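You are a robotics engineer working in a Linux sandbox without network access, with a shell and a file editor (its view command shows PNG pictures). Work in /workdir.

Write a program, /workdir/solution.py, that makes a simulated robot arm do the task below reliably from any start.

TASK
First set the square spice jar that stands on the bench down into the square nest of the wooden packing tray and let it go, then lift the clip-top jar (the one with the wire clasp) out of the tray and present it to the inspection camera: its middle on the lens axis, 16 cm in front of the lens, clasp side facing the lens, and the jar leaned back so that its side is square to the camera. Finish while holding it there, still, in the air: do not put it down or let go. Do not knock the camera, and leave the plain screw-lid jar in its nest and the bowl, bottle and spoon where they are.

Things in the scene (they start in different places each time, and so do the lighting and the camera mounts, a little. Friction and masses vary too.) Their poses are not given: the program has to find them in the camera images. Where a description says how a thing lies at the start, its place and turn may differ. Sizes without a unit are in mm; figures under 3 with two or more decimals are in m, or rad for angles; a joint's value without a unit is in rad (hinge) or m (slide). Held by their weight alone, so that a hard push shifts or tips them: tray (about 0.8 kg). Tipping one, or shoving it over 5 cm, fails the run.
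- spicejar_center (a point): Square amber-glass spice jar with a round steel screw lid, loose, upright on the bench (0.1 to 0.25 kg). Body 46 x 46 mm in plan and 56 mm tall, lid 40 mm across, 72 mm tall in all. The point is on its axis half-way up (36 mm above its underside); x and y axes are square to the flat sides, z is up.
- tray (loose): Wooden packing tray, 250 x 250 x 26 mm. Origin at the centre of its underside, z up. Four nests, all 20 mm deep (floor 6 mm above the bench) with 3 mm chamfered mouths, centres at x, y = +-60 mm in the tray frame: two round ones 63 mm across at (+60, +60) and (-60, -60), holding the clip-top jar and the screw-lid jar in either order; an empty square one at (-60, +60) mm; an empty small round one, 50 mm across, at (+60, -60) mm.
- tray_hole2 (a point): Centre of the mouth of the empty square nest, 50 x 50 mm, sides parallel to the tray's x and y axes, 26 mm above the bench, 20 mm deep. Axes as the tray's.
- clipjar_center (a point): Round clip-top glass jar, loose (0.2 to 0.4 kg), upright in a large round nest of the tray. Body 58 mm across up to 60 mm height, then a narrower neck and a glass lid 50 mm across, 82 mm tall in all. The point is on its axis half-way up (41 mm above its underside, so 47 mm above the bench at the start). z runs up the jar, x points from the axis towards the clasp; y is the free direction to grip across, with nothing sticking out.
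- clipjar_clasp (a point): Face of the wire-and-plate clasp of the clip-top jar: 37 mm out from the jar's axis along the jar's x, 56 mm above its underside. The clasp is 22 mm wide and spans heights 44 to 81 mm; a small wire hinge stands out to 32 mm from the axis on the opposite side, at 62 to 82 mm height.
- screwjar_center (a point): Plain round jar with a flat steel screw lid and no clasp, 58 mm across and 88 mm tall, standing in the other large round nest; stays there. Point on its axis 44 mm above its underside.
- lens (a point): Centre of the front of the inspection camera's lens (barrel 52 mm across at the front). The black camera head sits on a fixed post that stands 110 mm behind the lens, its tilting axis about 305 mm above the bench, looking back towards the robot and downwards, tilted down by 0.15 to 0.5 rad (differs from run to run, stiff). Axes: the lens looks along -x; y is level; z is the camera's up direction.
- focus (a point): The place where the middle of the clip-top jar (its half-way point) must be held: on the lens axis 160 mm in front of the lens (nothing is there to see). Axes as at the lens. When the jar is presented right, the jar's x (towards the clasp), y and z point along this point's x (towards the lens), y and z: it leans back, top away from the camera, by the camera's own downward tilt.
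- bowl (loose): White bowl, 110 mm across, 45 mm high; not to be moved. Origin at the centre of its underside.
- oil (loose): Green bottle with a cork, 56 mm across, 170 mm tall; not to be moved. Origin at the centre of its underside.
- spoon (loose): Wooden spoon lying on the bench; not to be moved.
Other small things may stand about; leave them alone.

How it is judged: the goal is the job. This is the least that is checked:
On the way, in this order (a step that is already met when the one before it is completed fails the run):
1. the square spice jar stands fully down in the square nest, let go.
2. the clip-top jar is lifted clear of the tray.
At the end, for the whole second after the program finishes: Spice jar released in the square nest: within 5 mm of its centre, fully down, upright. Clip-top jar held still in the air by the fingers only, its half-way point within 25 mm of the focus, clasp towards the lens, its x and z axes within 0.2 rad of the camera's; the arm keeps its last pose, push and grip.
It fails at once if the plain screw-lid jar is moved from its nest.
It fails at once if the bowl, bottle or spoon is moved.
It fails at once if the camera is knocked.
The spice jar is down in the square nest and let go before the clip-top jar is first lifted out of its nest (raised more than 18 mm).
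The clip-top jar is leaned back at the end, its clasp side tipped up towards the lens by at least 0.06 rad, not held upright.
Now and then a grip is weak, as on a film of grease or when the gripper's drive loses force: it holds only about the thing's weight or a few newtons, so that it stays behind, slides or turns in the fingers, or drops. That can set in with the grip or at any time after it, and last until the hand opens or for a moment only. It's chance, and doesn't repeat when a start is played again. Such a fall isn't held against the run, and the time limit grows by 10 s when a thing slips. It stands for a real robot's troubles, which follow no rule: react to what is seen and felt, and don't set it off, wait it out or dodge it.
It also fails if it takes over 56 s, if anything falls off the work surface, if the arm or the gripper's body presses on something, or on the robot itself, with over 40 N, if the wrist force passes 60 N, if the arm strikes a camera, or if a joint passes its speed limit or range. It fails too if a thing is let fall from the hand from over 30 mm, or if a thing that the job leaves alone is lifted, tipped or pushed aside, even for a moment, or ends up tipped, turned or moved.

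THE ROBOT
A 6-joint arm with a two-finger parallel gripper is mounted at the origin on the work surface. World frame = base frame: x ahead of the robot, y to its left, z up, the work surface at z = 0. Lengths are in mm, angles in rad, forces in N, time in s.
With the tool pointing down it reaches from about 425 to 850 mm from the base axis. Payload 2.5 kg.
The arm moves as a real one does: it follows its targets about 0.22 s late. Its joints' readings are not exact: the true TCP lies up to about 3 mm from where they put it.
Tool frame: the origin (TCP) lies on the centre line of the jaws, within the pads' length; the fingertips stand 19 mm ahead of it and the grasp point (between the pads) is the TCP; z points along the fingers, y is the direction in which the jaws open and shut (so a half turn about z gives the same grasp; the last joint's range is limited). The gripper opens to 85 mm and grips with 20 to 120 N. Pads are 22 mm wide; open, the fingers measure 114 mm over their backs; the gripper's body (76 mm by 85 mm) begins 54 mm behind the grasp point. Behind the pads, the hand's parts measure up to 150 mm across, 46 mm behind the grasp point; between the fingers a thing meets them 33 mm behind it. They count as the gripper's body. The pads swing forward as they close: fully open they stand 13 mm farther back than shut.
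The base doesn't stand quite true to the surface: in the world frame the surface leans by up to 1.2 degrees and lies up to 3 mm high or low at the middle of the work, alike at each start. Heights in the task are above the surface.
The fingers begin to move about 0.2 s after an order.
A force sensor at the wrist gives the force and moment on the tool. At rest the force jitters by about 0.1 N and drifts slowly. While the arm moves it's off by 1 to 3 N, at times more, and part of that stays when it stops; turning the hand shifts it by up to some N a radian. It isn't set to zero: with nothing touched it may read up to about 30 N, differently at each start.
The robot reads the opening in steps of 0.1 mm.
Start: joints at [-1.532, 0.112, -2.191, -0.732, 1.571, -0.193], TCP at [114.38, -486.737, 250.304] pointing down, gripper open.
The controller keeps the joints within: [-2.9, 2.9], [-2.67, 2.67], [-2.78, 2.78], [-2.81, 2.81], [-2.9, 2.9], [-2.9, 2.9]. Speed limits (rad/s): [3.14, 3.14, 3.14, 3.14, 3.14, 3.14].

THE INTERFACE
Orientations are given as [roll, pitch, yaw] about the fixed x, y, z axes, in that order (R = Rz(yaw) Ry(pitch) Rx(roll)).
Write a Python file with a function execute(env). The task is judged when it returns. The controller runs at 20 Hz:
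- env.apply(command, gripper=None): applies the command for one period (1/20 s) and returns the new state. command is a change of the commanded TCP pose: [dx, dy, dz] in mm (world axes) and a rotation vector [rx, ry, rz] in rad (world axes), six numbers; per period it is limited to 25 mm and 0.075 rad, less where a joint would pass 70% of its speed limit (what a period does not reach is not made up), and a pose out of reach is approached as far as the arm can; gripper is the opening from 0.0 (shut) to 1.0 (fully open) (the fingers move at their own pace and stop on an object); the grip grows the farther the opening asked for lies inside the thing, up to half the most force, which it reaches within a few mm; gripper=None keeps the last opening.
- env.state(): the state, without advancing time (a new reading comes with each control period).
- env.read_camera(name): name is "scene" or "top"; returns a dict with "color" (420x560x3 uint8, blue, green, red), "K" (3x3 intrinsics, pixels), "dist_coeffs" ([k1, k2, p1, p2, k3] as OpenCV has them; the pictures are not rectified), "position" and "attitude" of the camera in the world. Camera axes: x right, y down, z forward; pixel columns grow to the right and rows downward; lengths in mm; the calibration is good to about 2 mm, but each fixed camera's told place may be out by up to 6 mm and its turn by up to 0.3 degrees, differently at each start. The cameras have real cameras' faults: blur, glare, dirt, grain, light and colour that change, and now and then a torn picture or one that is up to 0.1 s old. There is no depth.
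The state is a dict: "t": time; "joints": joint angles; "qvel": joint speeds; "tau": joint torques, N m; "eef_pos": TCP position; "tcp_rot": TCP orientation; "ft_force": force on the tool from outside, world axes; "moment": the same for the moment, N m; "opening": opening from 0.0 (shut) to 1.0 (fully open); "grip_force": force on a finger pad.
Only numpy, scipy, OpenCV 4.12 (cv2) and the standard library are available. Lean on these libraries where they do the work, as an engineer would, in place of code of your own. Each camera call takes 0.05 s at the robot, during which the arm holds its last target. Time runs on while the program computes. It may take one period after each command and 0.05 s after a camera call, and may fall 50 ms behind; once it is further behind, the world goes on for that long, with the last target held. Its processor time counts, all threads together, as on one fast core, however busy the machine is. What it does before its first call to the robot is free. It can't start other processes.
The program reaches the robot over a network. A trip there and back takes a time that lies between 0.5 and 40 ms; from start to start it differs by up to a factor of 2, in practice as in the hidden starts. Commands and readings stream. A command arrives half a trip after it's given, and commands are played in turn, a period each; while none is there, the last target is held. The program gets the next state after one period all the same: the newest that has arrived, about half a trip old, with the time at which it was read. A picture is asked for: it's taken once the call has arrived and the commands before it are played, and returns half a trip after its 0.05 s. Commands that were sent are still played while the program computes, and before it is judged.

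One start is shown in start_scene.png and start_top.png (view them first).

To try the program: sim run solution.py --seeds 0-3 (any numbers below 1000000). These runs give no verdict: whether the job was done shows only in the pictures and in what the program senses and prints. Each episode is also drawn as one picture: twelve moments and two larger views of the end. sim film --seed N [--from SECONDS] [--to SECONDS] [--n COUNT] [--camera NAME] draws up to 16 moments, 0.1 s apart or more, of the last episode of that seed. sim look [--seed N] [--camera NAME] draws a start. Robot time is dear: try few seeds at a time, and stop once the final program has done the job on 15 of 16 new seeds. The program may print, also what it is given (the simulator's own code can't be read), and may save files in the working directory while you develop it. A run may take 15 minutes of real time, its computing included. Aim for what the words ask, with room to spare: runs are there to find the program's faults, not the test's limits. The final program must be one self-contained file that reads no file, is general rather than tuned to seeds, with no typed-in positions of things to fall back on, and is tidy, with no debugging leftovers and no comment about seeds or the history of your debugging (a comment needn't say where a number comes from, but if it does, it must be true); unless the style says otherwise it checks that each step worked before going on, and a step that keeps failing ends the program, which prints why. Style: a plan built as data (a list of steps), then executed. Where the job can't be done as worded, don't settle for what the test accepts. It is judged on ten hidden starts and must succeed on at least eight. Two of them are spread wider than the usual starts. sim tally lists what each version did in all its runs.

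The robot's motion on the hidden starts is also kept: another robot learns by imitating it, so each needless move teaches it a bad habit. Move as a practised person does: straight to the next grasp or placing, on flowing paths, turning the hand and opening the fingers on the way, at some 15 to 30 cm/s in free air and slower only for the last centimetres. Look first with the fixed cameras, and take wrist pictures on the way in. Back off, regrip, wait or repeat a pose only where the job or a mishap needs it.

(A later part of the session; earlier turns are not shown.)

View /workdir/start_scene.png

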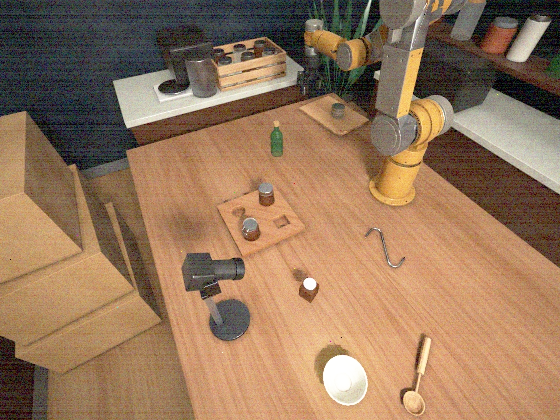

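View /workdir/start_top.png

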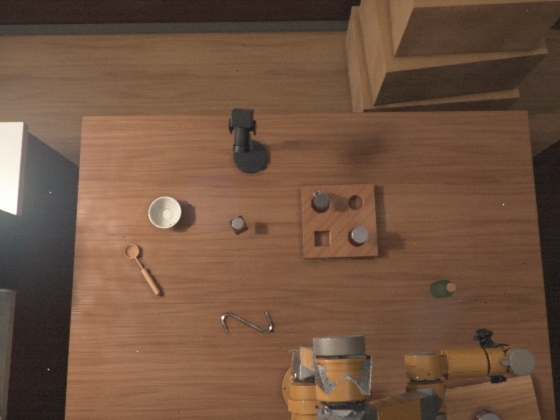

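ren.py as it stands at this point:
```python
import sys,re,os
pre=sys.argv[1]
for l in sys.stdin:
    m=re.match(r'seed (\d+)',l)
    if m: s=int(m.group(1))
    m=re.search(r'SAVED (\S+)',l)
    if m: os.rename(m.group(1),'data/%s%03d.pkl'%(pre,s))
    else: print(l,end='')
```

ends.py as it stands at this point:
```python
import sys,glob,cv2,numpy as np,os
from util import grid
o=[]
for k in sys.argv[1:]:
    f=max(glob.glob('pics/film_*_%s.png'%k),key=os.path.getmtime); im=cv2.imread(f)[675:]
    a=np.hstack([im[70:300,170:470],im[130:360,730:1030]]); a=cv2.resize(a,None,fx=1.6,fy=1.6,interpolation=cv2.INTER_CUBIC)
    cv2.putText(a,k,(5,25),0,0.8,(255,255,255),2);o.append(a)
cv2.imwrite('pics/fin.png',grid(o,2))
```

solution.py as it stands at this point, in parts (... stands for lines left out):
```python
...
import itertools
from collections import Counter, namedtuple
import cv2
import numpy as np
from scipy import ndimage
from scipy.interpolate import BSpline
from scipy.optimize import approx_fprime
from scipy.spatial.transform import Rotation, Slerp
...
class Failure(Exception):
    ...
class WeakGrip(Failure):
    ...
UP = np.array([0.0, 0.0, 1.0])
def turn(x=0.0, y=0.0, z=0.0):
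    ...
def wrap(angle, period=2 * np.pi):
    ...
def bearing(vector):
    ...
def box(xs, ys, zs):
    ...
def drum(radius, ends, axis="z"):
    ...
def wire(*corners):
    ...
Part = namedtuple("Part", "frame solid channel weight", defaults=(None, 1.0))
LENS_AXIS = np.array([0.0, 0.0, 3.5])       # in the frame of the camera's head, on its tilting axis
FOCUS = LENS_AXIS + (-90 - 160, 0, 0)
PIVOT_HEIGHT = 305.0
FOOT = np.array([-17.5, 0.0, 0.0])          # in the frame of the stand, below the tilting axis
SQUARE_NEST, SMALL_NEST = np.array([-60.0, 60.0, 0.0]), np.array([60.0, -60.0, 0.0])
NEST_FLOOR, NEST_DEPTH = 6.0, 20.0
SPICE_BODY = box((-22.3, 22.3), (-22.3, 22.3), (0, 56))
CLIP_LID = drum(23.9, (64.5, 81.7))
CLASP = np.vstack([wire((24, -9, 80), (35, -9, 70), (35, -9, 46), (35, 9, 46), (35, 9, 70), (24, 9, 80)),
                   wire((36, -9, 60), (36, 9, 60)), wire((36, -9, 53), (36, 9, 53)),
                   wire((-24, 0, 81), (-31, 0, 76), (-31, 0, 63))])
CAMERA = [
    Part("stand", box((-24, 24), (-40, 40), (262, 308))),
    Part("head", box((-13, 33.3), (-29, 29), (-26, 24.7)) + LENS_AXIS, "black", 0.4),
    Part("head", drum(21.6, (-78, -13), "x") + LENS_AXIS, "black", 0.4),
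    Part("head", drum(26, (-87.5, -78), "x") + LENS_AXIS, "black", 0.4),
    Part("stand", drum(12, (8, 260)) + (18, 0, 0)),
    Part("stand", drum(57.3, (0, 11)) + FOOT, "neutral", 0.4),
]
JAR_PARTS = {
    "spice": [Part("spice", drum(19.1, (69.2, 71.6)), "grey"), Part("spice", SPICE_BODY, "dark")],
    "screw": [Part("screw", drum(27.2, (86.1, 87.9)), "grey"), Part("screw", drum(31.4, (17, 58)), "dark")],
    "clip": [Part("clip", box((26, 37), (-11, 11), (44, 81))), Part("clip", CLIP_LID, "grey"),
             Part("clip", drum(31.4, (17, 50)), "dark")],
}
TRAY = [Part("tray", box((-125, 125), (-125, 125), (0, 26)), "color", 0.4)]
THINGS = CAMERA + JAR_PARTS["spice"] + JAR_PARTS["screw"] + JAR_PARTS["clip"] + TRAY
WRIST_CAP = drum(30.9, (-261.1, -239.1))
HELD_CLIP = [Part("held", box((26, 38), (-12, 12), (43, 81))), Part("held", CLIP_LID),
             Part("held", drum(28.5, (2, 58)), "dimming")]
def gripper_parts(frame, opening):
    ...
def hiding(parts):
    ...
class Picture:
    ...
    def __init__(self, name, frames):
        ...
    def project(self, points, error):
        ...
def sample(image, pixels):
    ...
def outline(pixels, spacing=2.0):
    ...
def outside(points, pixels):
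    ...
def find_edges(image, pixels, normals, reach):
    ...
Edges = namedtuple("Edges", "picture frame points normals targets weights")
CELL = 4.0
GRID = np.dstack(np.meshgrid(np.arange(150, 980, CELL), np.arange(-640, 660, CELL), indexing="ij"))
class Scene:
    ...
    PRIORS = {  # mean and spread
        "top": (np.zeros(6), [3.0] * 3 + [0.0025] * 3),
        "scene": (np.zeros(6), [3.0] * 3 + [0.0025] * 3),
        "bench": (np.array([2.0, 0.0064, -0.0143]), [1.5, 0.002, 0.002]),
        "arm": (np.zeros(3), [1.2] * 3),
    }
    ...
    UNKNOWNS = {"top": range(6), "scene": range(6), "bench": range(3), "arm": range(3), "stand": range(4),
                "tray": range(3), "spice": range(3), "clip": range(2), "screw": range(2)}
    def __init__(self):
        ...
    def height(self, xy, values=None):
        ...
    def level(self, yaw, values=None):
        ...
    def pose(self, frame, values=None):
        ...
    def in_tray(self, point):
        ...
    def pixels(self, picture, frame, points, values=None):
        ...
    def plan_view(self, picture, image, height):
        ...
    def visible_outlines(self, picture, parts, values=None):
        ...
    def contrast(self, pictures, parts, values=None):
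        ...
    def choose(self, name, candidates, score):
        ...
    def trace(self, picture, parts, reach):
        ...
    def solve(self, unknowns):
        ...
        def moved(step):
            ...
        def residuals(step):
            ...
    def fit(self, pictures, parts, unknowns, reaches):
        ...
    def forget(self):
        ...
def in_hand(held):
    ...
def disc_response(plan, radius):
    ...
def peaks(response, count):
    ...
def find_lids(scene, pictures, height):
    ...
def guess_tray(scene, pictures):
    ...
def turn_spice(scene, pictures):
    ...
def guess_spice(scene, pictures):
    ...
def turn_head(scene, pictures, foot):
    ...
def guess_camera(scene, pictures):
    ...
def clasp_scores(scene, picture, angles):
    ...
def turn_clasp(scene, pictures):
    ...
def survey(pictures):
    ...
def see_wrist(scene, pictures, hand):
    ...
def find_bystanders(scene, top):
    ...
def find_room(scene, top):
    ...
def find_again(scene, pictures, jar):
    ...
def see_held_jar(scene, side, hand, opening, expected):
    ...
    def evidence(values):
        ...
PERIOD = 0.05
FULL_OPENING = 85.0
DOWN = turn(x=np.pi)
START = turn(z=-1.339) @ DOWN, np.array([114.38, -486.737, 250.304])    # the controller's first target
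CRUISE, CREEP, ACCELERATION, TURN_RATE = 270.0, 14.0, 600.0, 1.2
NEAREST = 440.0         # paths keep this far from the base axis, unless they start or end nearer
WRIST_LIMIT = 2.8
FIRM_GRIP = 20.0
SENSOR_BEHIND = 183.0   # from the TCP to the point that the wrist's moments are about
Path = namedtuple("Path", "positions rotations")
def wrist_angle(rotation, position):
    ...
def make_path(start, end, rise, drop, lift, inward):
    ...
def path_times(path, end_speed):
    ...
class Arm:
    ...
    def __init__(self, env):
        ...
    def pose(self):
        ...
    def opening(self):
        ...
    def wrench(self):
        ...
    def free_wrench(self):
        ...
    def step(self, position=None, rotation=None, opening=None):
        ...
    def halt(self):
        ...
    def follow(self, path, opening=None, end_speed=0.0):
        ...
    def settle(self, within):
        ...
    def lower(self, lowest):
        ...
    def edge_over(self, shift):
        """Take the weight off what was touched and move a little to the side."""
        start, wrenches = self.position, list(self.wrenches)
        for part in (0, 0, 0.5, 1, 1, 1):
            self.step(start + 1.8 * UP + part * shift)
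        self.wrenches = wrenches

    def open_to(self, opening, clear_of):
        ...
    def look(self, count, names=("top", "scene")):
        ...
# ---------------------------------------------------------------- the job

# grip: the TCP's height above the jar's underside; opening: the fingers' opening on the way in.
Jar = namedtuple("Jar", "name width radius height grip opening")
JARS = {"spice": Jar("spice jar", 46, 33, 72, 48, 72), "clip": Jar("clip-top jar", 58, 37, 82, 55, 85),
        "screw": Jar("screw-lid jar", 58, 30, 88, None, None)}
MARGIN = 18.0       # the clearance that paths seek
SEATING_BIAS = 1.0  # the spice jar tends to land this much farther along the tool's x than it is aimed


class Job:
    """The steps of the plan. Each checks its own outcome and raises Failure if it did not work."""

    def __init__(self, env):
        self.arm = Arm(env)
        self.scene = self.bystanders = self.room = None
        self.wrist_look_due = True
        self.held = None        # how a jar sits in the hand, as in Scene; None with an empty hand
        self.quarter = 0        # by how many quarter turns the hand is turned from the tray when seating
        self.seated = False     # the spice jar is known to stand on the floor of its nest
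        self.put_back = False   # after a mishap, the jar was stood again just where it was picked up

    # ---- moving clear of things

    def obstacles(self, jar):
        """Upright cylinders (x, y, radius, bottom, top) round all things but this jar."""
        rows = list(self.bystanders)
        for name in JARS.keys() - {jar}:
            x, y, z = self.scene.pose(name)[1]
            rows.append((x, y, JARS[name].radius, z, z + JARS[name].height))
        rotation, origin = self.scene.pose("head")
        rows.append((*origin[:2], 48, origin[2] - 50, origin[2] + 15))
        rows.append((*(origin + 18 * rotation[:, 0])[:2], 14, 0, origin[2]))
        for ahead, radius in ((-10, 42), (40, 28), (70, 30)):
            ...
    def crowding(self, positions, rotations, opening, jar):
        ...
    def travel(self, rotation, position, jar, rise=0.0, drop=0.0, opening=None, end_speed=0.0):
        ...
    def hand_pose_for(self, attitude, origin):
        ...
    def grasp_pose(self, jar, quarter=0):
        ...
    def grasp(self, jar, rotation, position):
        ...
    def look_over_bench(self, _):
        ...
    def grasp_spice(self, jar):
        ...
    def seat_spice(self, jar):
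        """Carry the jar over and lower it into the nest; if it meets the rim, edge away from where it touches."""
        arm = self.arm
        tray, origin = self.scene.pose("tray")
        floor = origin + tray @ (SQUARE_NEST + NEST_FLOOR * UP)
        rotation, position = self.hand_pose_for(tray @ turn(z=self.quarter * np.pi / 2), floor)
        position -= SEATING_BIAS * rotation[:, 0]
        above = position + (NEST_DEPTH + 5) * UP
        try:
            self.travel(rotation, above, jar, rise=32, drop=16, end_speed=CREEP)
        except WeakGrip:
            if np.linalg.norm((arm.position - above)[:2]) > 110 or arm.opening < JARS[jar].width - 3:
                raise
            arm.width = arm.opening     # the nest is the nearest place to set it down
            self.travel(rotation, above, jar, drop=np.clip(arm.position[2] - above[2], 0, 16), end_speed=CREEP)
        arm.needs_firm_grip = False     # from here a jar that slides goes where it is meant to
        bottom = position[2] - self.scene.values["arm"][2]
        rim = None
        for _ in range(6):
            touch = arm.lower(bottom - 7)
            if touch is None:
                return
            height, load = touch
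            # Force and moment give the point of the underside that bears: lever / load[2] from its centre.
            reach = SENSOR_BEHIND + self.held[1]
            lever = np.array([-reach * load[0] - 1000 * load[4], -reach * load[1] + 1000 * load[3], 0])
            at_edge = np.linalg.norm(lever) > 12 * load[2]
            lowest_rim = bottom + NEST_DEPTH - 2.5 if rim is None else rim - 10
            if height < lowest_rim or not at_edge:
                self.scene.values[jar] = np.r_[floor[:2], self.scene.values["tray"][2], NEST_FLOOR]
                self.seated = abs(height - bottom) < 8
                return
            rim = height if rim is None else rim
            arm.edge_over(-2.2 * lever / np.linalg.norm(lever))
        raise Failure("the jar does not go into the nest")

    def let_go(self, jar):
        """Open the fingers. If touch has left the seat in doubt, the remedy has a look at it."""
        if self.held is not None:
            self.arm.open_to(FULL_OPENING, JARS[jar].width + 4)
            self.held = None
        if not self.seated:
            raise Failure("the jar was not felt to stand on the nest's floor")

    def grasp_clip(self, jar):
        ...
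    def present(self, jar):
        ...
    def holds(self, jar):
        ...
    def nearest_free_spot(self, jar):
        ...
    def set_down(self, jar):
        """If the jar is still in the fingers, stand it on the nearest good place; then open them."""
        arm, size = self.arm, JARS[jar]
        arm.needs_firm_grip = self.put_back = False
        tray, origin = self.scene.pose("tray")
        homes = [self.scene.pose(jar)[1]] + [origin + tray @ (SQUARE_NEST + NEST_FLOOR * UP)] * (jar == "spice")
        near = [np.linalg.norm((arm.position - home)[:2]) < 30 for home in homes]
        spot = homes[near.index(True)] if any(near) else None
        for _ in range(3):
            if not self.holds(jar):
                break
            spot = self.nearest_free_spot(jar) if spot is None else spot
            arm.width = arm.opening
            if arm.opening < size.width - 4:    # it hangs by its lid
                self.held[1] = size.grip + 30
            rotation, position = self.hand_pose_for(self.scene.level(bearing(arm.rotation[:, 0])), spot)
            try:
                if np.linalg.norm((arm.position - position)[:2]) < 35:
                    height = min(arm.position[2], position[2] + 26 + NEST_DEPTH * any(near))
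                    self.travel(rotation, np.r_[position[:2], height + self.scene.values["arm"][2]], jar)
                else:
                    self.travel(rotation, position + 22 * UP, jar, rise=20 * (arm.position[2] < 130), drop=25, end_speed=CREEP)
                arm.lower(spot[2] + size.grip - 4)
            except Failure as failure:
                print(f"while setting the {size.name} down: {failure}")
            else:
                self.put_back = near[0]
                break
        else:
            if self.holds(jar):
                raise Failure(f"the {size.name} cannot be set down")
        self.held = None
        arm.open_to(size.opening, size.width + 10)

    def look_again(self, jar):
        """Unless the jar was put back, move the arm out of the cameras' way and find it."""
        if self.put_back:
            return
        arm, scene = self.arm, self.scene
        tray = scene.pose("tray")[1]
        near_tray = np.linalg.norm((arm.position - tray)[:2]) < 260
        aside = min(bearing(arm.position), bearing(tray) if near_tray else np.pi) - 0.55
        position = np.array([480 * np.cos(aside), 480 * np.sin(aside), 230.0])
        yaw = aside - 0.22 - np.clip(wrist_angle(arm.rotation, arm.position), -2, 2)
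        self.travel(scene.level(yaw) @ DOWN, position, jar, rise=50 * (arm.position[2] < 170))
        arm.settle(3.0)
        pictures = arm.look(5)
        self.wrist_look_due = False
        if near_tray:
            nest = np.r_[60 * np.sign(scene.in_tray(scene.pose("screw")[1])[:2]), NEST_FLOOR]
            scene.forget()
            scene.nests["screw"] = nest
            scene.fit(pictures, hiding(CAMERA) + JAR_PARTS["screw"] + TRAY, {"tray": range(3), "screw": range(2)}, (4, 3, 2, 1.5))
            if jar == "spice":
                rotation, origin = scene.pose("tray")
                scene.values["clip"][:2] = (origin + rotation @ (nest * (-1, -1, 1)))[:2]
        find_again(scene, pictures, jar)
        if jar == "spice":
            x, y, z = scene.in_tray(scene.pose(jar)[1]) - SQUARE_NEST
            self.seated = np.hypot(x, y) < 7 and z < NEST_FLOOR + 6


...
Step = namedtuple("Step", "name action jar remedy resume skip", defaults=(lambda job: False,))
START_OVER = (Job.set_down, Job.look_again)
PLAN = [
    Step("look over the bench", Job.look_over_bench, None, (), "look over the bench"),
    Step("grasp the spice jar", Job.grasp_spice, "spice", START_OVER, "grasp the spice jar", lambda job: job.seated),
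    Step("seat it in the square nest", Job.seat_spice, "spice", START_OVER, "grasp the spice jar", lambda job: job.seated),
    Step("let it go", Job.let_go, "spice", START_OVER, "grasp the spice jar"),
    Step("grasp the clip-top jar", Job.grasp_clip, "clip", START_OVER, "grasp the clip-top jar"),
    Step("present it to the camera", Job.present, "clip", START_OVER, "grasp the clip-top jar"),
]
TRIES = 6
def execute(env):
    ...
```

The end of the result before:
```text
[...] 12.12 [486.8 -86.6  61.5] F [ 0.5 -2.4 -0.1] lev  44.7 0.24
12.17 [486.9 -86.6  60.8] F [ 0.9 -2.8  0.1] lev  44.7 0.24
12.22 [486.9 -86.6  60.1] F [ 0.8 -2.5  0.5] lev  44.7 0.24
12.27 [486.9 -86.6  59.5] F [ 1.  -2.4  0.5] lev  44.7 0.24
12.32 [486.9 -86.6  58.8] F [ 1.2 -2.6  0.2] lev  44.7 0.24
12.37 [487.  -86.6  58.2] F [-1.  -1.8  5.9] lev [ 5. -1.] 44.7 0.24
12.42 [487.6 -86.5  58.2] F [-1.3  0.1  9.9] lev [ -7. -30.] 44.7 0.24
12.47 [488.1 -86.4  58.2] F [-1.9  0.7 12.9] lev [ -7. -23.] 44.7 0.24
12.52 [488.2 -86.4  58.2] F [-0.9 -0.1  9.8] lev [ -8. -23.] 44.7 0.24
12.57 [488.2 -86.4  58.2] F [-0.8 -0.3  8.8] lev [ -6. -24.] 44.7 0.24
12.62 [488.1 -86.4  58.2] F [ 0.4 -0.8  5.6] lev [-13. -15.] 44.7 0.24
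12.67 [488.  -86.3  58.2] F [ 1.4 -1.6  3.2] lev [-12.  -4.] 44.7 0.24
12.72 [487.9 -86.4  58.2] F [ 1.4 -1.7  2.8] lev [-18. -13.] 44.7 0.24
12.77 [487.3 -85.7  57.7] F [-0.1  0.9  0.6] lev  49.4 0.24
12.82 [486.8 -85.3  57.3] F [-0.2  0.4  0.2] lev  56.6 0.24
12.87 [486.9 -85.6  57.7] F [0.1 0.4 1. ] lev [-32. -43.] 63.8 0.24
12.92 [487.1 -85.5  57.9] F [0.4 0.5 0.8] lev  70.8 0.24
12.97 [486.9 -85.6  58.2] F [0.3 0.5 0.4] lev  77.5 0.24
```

```bash
cd /workdir && cat > probe2.py <<'E'

def seat_spice(self, jar):
    arm = self.arm
    tray, origin = self.scene.pose("tray")
    floor = origin + tray @ (SQUARE_NEST + NEST_FLOOR * UP)
    rotation, position = self.hand_pose_for(tray @ turn(z=self.quarter * np.pi / 2), floor)
    position -= SEATING_BIAS * rotation[:, 0]
    above = position + (NEST_DEPTH + 5) * UP
    self.travel(rotation, above, jar, rise=32, drop=16, end_speed=CREEP)
    bottom = position[2] - self.scene.values["arm"][2]
    p0 = arm.position.copy(); p0[2] = bottom + 23
    offs = [(k,0) for k in (-7,-5,-3,3,5,7)] + [(0,k) for k in (-7,-5,-3,3,5,7)] + [(6,6),(4,4),(-4,-4),(-6,-6),(-6,6),(-4,4),(4,-4),(6,-6)]
    for o in offs:
        if arm.state['t'] > 52: break
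        a = arm.position.copy(); b = p0 + tray @ np.r_[o, 0]
        for u in (.5, 1, 1): arm.step(np.r_[a[:2], a[2] + u*(b[2]-a[2])])
        for u in (.25,.5,.75,1,1,1,1,1,1,1,1): arm.step(np.r_[a[:2]+u*(b-a)[:2], b[2]])
        t = arm.lower(bottom + 11)
        at = (arm.pose[1]-p0) @ tray
        if t is None: print(o, 'in', at[:2].round(1), (arm.wrench-arm.free_wrench)[:3].round(1)); continue
        h, l = t
        lev = np.array([-231*l[0]-1000*l[4], -231*l[1]+1000*l[3], 0])/l[2] @ tray
        print(o, 'h %.1f'%(h-bottom), at[:2].round(1), 'F', (l[:3]@tray).round(1), 'lever', lev[:2].round(), 't %.2f' % arm.state['t'])
    print('tool x in tray', (rotation[:,0]@tray).round(2), 'tray yaw', bearing(tray[:,0]))
    raise SystemError
PLAN[2] = PLAN[2]._replace(action=seat_spice)
Arm.lower = _lower
E
cat solution.py wrap.py probe2.py > d4.py; sim run d4.py --seeds 43,206 | python3 ren.py p | grep -v "File\|Trace\|\^\^"
```

```text
seed 43: ran (35.64 s, 0.44 s of it while the program computed)
  peaks (forces smoothed over 0.04 s; joint_speed as a share of its limit): {'wrist_N': 12.98, 'joint_speed': 0.2}
  printed:
    (-7, 0) h 20.5 [-6.2 -0.6] F [-0.8  0.6 10.5] lever [-30.   4.] t 9.07
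    (-5, 0) h 20.5 [-3.8 -0.9] F [-1.8  0.9 10.8] lever [-11.  -1.] t 10.38
    (-3, 0) in [-3.   0.1] [-0.2  0.2 -0.2]
    (3, 0) h 20.5 [ 4.4 -1. ] F [-1.2  0.9 10.1] lever [ 19. -10.] t 13.28
    (5, 0) h 20.4 [ 6.9 -1.2] F [-1.6  0.6 12.7] lever [19. -0.] t 14.62
    (7, 0) h 20.4 [ 9.  -1.1] F [-1.9  1.1 12.1] lever [27. -9.] t 15.97
    (0, -7) h 20.7 [ 1.2 -7.9] F [-0.8  0.9 11.1] lever [ -6. -22.] t 17.27
    (0, -5) h 20.6 [ 1.2 -5.9] F [-0.5  0.8 11.4] lever [-10. -21.] t 18.57
    (0, -3) h 20.5 [ 1.2 -3.8] F [-0.9  0.8 10.9] lever [ -2. -18.] t 19.88
    (0, 3) h 20.4 [1.2 2.4] F [-1.6  0.5 12. ] lever [ 3. 27.] t 21.18
    (0, 5) h 20.4 [1.2 4.4] F [-1.4  1.6 12.9] lever [-7. 11.] t 22.48
    (0, 7) h 20.4 [1.2 6.4] F [-1.8  1.4 13.3] lever [-3. 17.] t 23.77
    (6, 6) h 20.4 [7.5 5.1] F [-1.1  0.8 11. ] lever [-9. 15.] t 25.07
    (4, 4) h 20.4 [5.2 3.3] F [-1.5  0.9 12.5] lever [ 0. 11.] t 26.38
    (-4, -4) h 20.6 [-2.8 -4.8] F [-0.8  0.8 11. ] lever [ -5. -19.] t 27.68
    (-6, -6) h 20.6 [-4.8 -6.8] F [-1.2  0.8 12. ] lever [-9. -8.] t 28.98
    (-6, 6) h 20.4 [-4.8  5.3] F [-1.5  1.2 13.2] lever [-15.   5.] t 30.27
    (-4, 4) h 20.4 [-2.5  3.2] F [-1.3  0.9 11.7] lever [-8. 22.] t 31.57
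    (4, -4) h 20.6 [ 5.5 -5.1] F [-0.9  0.8 10.9] lever [  0. -22.] t 32.88
    (6, -6) h 20.6 [ 7.9 -7.5] F [-1.2  1.  12.5] lever [ -3. -21.] t 34.23
    tool x in tray [1. 0. 0.] tray yaw 0.24133067738913097
        try: _execute(E())
        step.action(job, step.jar)
        raise SystemError
    SystemError
    
seed 206: ran (36.7 s, 0.45 s of it while the program computed)
  peaks (forces smoothed over 0.04 s; joint_speed as a share of its limit): {'wrist_N': 8.48, 'joint_speed': 0.2}
  printed:
    (-7, 0) h 20.1 [-5.9 -0.3] F [-0.9  0.5  8.4] lever [-19. -16.] t 9.54
    (-5, 0) h 20.2 [-3.6 -0.4] F [-0.6 -0.1  7.7] lever [-26.  -2.] t 10.84
    (-3, 0) h 20.1 [-1.7 -0.3] F [-0.8  0.1  7.8] lever [-28.  -3.] t 12.14
    (3, 0) in [2.9 0.1] [ 0.2 -0.1 -0.5]
    (5, 0) h 20.1 [ 6.2 -0.3] F [-0.3  0.4  5.6] lever [ 11. -16.] t 15.04
    (7, 0) h 20.2 [ 8.2 -0.3] F [-0.4  0.6  5.7] lever [ 13. -27.] t 16.34
    (0, -7) h 20.3 [ 1.  -7.2] F [-1.   0.8  8. ] lever [-15. -31.] t 17.64
    (0, -5) h 20.3 [ 1.  -5.2] F [-1.1  0.2  9.2] lever [ -8. -16.] t 18.94
    (0, -3) in [ 0.9 -2.8] [0.1 0.2 0.3]
    (0, 3) h 20.0 [0.8 2.9] F [-1.3  0.4  8.5] lever [-8. 11.] t 22.29
    (0, 5) h 20.0 [0.9 4.9] F [-1.1  0.1  9. ] lever [-16.  18.] t 23.59
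    (0, 7) h 20.0 [0.9 6.9] F [-1.5 -0.2  9.4] lever [-9. 25.] t 24.89
    (6, 6) h 20.1 [7.4 5.7] F [-1.3  0.1  8.7] lever [3. 5.] t 26.19
    (4, 4) h 20.0 [4.9 3.9] F [-1.2  0.4  7.7] lever [0. 2.] t 27.49
    (-4, -4) h 20.2 [-3.  -4.2] F [-1.   0.6  8.9] lever [-21. -14.] t 28.79
    (-6, -6) h 20.3 [-4.9 -6.3] F [-1.1  0.4  9.3] lever [-19. -14.] t 30.09
    (-6, 6) h 20.1 [-4.9  5.8] F [-0.9  0.1  9.8] lever [-23.  -8.] t 31.39
    (-4, 4) h 20.1 [-2.7  3.7] F [-0.8  0.3  7.9] lever [-21. -11.] t 32.69
    (4, -4) h 20.2 [ 5.4 -4.4] F [-0.8  0.1  8.5] lever [  1. -12.] t 33.99
    (6, -6) h 20.4 [ 7.3 -6.3] F [-0.7  0.2  7.4] lever [-14. -16.] t 35.29
    tool x in tray [ 0.  1. -0.] tray yaw -0.12312050744085869
        try: _execute(E())
        step.action(job, step.jar)
        raise SystemError
    SystemError
    
seed 43 drawn, picture: /workdir/pics/film_72_43.png
seed 206 drawn, picture: /workdir/pics/film_72_206.png
2 run
```

```bash
cd /workdir && python3 - <<'E'
s=open('solution.py').read()
def rep(a,b):
    global s
    assert s.count(a)==1,a
    s=s.replace(a,b)
a=s.index("        rim = None\n        for _ in range(6):"); b=s.index('        raise Failure("the jar does not go into the nest")')
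s=s[:a]+'''        first_aim, lowest_rim = arm.position, bottom + NEST_DEPTH - 2.5
        for _ in range(8):
            touch = arm.lower(bottom - 7)
            if touch is None:
                return
            height, load = touch
            if height < lowest_rim:
                self.scene.values[jar] = np.r_[floor[:2], self.scene.values["tray"][2], NEST_FLOOR]
                self.seated = abs(height - bottom) < 8
                return
            lowest_rim = bottom + NEST_DEPTH - 10   # pressing on the rim may push the jar up in the fingers
            # Force and moment give the point of the underside that bears.
            reach = SENSOR_BEHIND + self.held[1]
            lever = np.array([-reach * load[0] - 1000 * load[4], -reach * load[1] + 1000 * load[3], 0]) / load[2]
            aim = ((arm.position - first_aim) @ tray)[:2]
            self.rim_touches.append((aim, (lever @ tray)[:2]))
            arm.edge_over(tray[:, :2] @ (likeliest_nest(self.rim_touches) - aim))
'''+s[b:]
rep('''if it meets the rim, edge away from where it touches."""''','''if it meets the rim, feel for the mouth."""''')
rep('''SEATING_BIAS = 1.0  # the spice jar tends to land this much farther along the tool's x than it is aimed
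''','''SEATING_BIAS = 1.0  # the spice jar tends to land this much farther along the tool's x than it is aimed
PLAY = 2.4          # how far off centre the spice jar still enters its nest


def likeliest_nest(touches):
    """Where the nest most likely lies, along the tray's axes from the first aim.

    Each touch is an aim at which the jar met the rim, and the point of its underside that bore.
    That point lies at the side that overlaps the rim, or in the half towards two such sides.
    """
    spacing = 0.4
    cells = np.dstack(np.meshgrid(*[np.arange(-12, 12.1, spacing)] * 2))
    belief = np.exp(-np.linalg.norm(cells, axis=-1) / 2)
    for aim, lever in touches:
        sides = np.sign(aim - cells) * (np.abs(aim - cells) > PLAY)
        count = np.abs(sides).sum(-1)
        shortfall = np.maximum(20 * (count == 1) - sides @ lever, 0)
        belief *= np.where(count == 0, 0.01, 0.05 + np.exp(-0.5 * (shortfall / 10) ** 2))
    chance = cv2.GaussianBlur(belief, (0, 0), 0.6 * PLAY / spacing)
    return cells[np.unravel_index(np.argmax(chance), chance.shape)]
''')
rep('''        self.put_back = False   # after''','''        self.rim_touches = []   # where the jar in the hand has met the rim of that nest
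        self.put_back = False   # after''')
rep('''            self.held = None
        if not self.seated:''','''            self.held, self.rim_touches = None, []
        if not self.seated:''')
rep('''        near = [np.linalg.norm((arm.position - home)[:2]) < 30 for home in homes]''',
'''        near = [np.linalg.norm((arm.position - home)[:2]) < 30 and not self.rim_touches for home in homes]''')
rep('''        self.held = None
        arm.open_to(size.opening, size.width + 10)''','''        self.held, self.rim_touches = None, []
        arm.open_to(size.opening, size.width + 10)''')
rep("rise=20 * (arm.position[2] < 130)","rise=28 * (arm.position[2] < 130)")
rep("(arm.position - tray)[:2]) < 260","(arm.position - tray)[:2]) < 300")
rep("for part in (0, 0, 0.5, 1, 1, 1):","for part in (0, 0, 0.5, 1, 1, 1, 1):")
open('solution.py','w').write(s)
E
cat > mc.py <<'E'
import numpy as np, solution as S
from collections import Counter
r=np.random.default_rng(0)
for play,sig,ns in ((2.4,2.5,8),(2.0,3,11),(2.8,4,11),(1.7,2.5,14)):
    c=Counter()
    for k in range(600):
        n=r.normal(0,sig,2); aim=np.zeros(2); T=[]; bias=r.normal(0,ns*.6,2)
        for t in range(8):
            e=aim+(t>0)*r.normal(0,.4,2)-n; s=np.sign(e)*(abs(e)>play)
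            if not s.any(): break
            while 1:
                l=r.uniform(-23,23,2)
                if abs(s).sum()==1: l[s!=0]=22*s[s!=0]
                if l@s>=0: break
            T.append((aim,l+bias+r.normal(0,ns*.8,2))); aim=S.likeliest_nest(T)
        else: t=8
        c[t]+=1
    print(play,sig,ns,sorted(c.items()))
print(S.likeliest_nest([(np.zeros(2),np.array([22,3.]))]),S.likeliest_nest([(np.zeros(2),np.array([2,5.]))]),S.likeliest_nest([(np.zeros(2),np.array([20,-18.]))]))
E
python3 mc.py
```

```text
2.4 2.5 8 [(0, 281), (1, 181), (2, 90), (3, 38), (4, 4), (5, 3), (6, 1), (8, 2)]
2.0 3 11 [(0, 150), (1, 170), (2, 109), (3, 68), (4, 30), (5, 10), (6, 14), (7, 6), (8, 43)]
2.8 4 11 [(0, 167), (1, 163), (2, 105), (3, 73), (4, 40), (5, 25), (6, 9), (7, 6), (8, 12)]
1.7 2.5 14 [(0, 150), (1, 153), (2, 91), (3, 40), (4, 23), (5, 14), (6, 11), (7, 5), (8, 113)]
[-4.0000000e+00  1.0658141e-14] [ 2.8 -3.6] [-0.4  3.2]
```

```bash
cd /workdir && sed -i 's/np.maximum(20 \* (count == 1) - sides @ lever, 0)/np.maximum(np.where(count == 1, 20, 8) - sides @ lever, 0)/' solution.py && python3 mc.py
run(){ (sed "s/position -= SEATING_BIAS \* rotation\[:, 0\]/position -= SEATING_BIAS * rotation[:, 0] - np.array($2)/" solution.py; cat wrap.py) > i$1.py; sim run i$1.py --seeds $1 | python3 ren.py s | grep -v "printed\|drawn\|1 run\|crowding 1[5678]"; }
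run 206 "[-1,2,0]" > o1 & run 42 "[3.5,-3.5,0]" >o2 & run 44 "[-4,-4,0]" >o3 & run 45 "[20,15,0]" > o4; wait; cat o1 o2 o3 o4; python3 ends.py 206 42 44 45
```

View /workdir/pics/fin.png

```text
2.4 2.5 8 [(0, 267), (1, 194), (2, 86), (3, 34), (4, 9), (5, 5), (6, 2), (8, 3)]
2.0 3 11 [(0, 143), (1, 174), (2, 113), (3, 72), (4, 27), (5, 10), (6, 12), (7, 6), (8, 43)]
2.8 4 11 [(0, 168), (1, 153), (2, 119), (3, 73), (4, 33), (5, 16), (6, 8), (7, 5), (8, 25)]
1.7 2.5 14 [(0, 136), (1, 133), (2, 91), (3, 46), (4, 30), (5, 11), (6, 10), (7, 17), (8, 126)]
[-4.0000000e+00  1.0658141e-14] [-3.2 -3.6] [-0.4  3.2]
seed 206: ran (19.51 s, 0.6 s of it while the program computed)
  peaks (forces smoothed over 0.04 s; joint_speed as a share of its limit): {'wrist_N': 8.89, 'joint_speed': 0.32}
      touch h=20.1 F [-1.8  0.1 10.3] lever [ 1. 23.] yaw 1.45 t 9.1
      touch h=20.2 F [-1.1  0.8  8.7] lever [-29. -10.] yaw 1.45 t 10.0
      touch h=0.3 F [-3.2  1.5  9.7] lever [-14. -16.] yaw 1.45 t 12.3
      held [-0.139 55.948  0.   ] [-0.139 54.123 -0.012]
    done
seed 42: ran (19.9 s, 0.63 s of it while the program computed)
  peaks (forces smoothed over 0.04 s; joint_speed as a share of its limit): {'wrist_N': 11.38, 'joint_speed': 0.38}
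      touch h=19.8 F [-1.2  0.8 10. ] lever [ 3. -6.] yaw 0.14 t 8.9
      touch h=19.8 F [-1.4  0.3  9.6] lever [24.  6.] yaw 0.14 t 9.8
      touch h=-0.3 F [-1.7  0.5 11.8] lever [-6. 21.] yaw 0.14 t 12.2
      held [-0.052 55.819  0.   ] [-0.052 53.925 -0.025]
    done
seed 44: ran (18.54 s, 0.61 s of it while the program computed)
  peaks (forces smoothed over 0.04 s; joint_speed as a share of its limit): {'wrist_N': 13.85, 'joint_speed': 0.23}
      touch h=20.4 F [-1.2  1.1 11.7] lever [-16. -18.] yaw 0.33 t 8.8
      touch h=0.5 F [-5.2  3.2 14.2] lever [  9. -16.] yaw 0.33 t 11.1
      held [-0.017 55.829  0.   ] [-0.017 52.6   -0.002]
    done
seed 45: stopped at 56.00 s: out of time (56.0 s, 0.82 s of it while the program computed)
  peaks (forces smoothed over 0.04 s; joint_speed as a share of its limit): {'wrist_N': 15.44, 'joint_speed': 0.23}
      touch h=19.5 F [-2.4  1.1 15.7] lever [-9. 16.] yaw 0.22 t 9.2
      touch h=19.6 F [-1.4  0.7 11.1] lever [-10.  13.] yaw 0.22 t 10.1
      touch h=19.6 F [-2.1  0.8 14.9] lever [-8. 18.] yaw 0.22 t 11.0
      touch h=19.6 F [-1.8  0.9 11.8] lever [7. 5.] yaw 0.22 t 11.9
      touch h=19.6 F [-1.6  0.5 10.6] lever [ 7. 11.] yaw 0.22 t 12.8
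      touch h=19.7 F [-2.1  1.3 13.9] lever [ 6. -0.] yaw 0.22 t 13.8
      touch h=19.6 F [-1.5  0.5 10.3] lever [9. 7.] yaw 0.22 t 14.7
      touch h=19.6 F [-1.3  0.4 10.5] lever [13. 12.] yaw 0.22 t 15.6
    could not seat it in the square nest: the jar does not go into the nest
      touch h=-1.9 F [-1.7  0.4 12.2] lever [-13.  11.] yaw 0.22 t 19.6
      touch h=19.9 F [-1.7  1.  10.7] lever [-7. 12.] yaw 0.21 t 28.8
      touch h=20.0 F [-1.7  1.1 11.6] lever [-9. 13.] yaw 0.21 t 29.7
      touch h=20.0 F [-1.7  1.1 11.8] lever [-8. 12.] yaw 0.21 t 30.6
      touch h=20.0 F [-1.8  1.1 10.8] lever [1. 7.] yaw 0.21 t 31.5
      touch h=20.1 F [-1.7  0.9 10.8] lever [6. 6.] yaw 0.21 t 32.4
      touch h=20.0 F [-1.3  0.7  9.7] lever [-0.  8.] yaw 0.21 t 33.3
      touch h=20.1 F [-1.9  1.3 10.8] lever [16. -3.] yaw 0.21 t 34.2
      touch h=20.0 F [-1.7  0.8  9.7] lever [14.  1.] yaw 0.21 t 35.1
    could not seat it in the square nest: the jar does not go into the nest
      touch h=-2.4 F [-1.5  0.5 11. ] lever [-10.  12.] yaw 0.21 t 39.0
      touch h=19.8 F [-1.   0.7  9.6] lever [-19.  13.] yaw 0.21 t 48.1
      touch h=19.9 F [-1.5  0.7 11.4] lever [-9. 17.] yaw 0.21 t 49.0
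      touch h=19.9 F [-1.7  0.9 10.7] lever [3. 8.] yaw 0.21 t 49.9
      touch h=19.9 F [-1.4  0.6 10.2] lever [ 1. 12.] yaw 0.21 t 50.8
      touch h=20.0 F [-0.9  0.8  7.4] lever [-9. -7.] yaw 0.21 t 51.7
      touch h=20.0 F [-2.2  1.  14.3] lever [-1.  9.] yaw 0.21 t 52.6
      touch h=19.9 F [-1.9  1.2 13.2] lever [16.  6.] yaw 0.21 t 53.6
      touch h=19.8 F [-1.4  0.8 10.5] lever [17.  5.] yaw 0.21 t 54.5
    could not seat it in the square nest: the jar does not go into the nest
```

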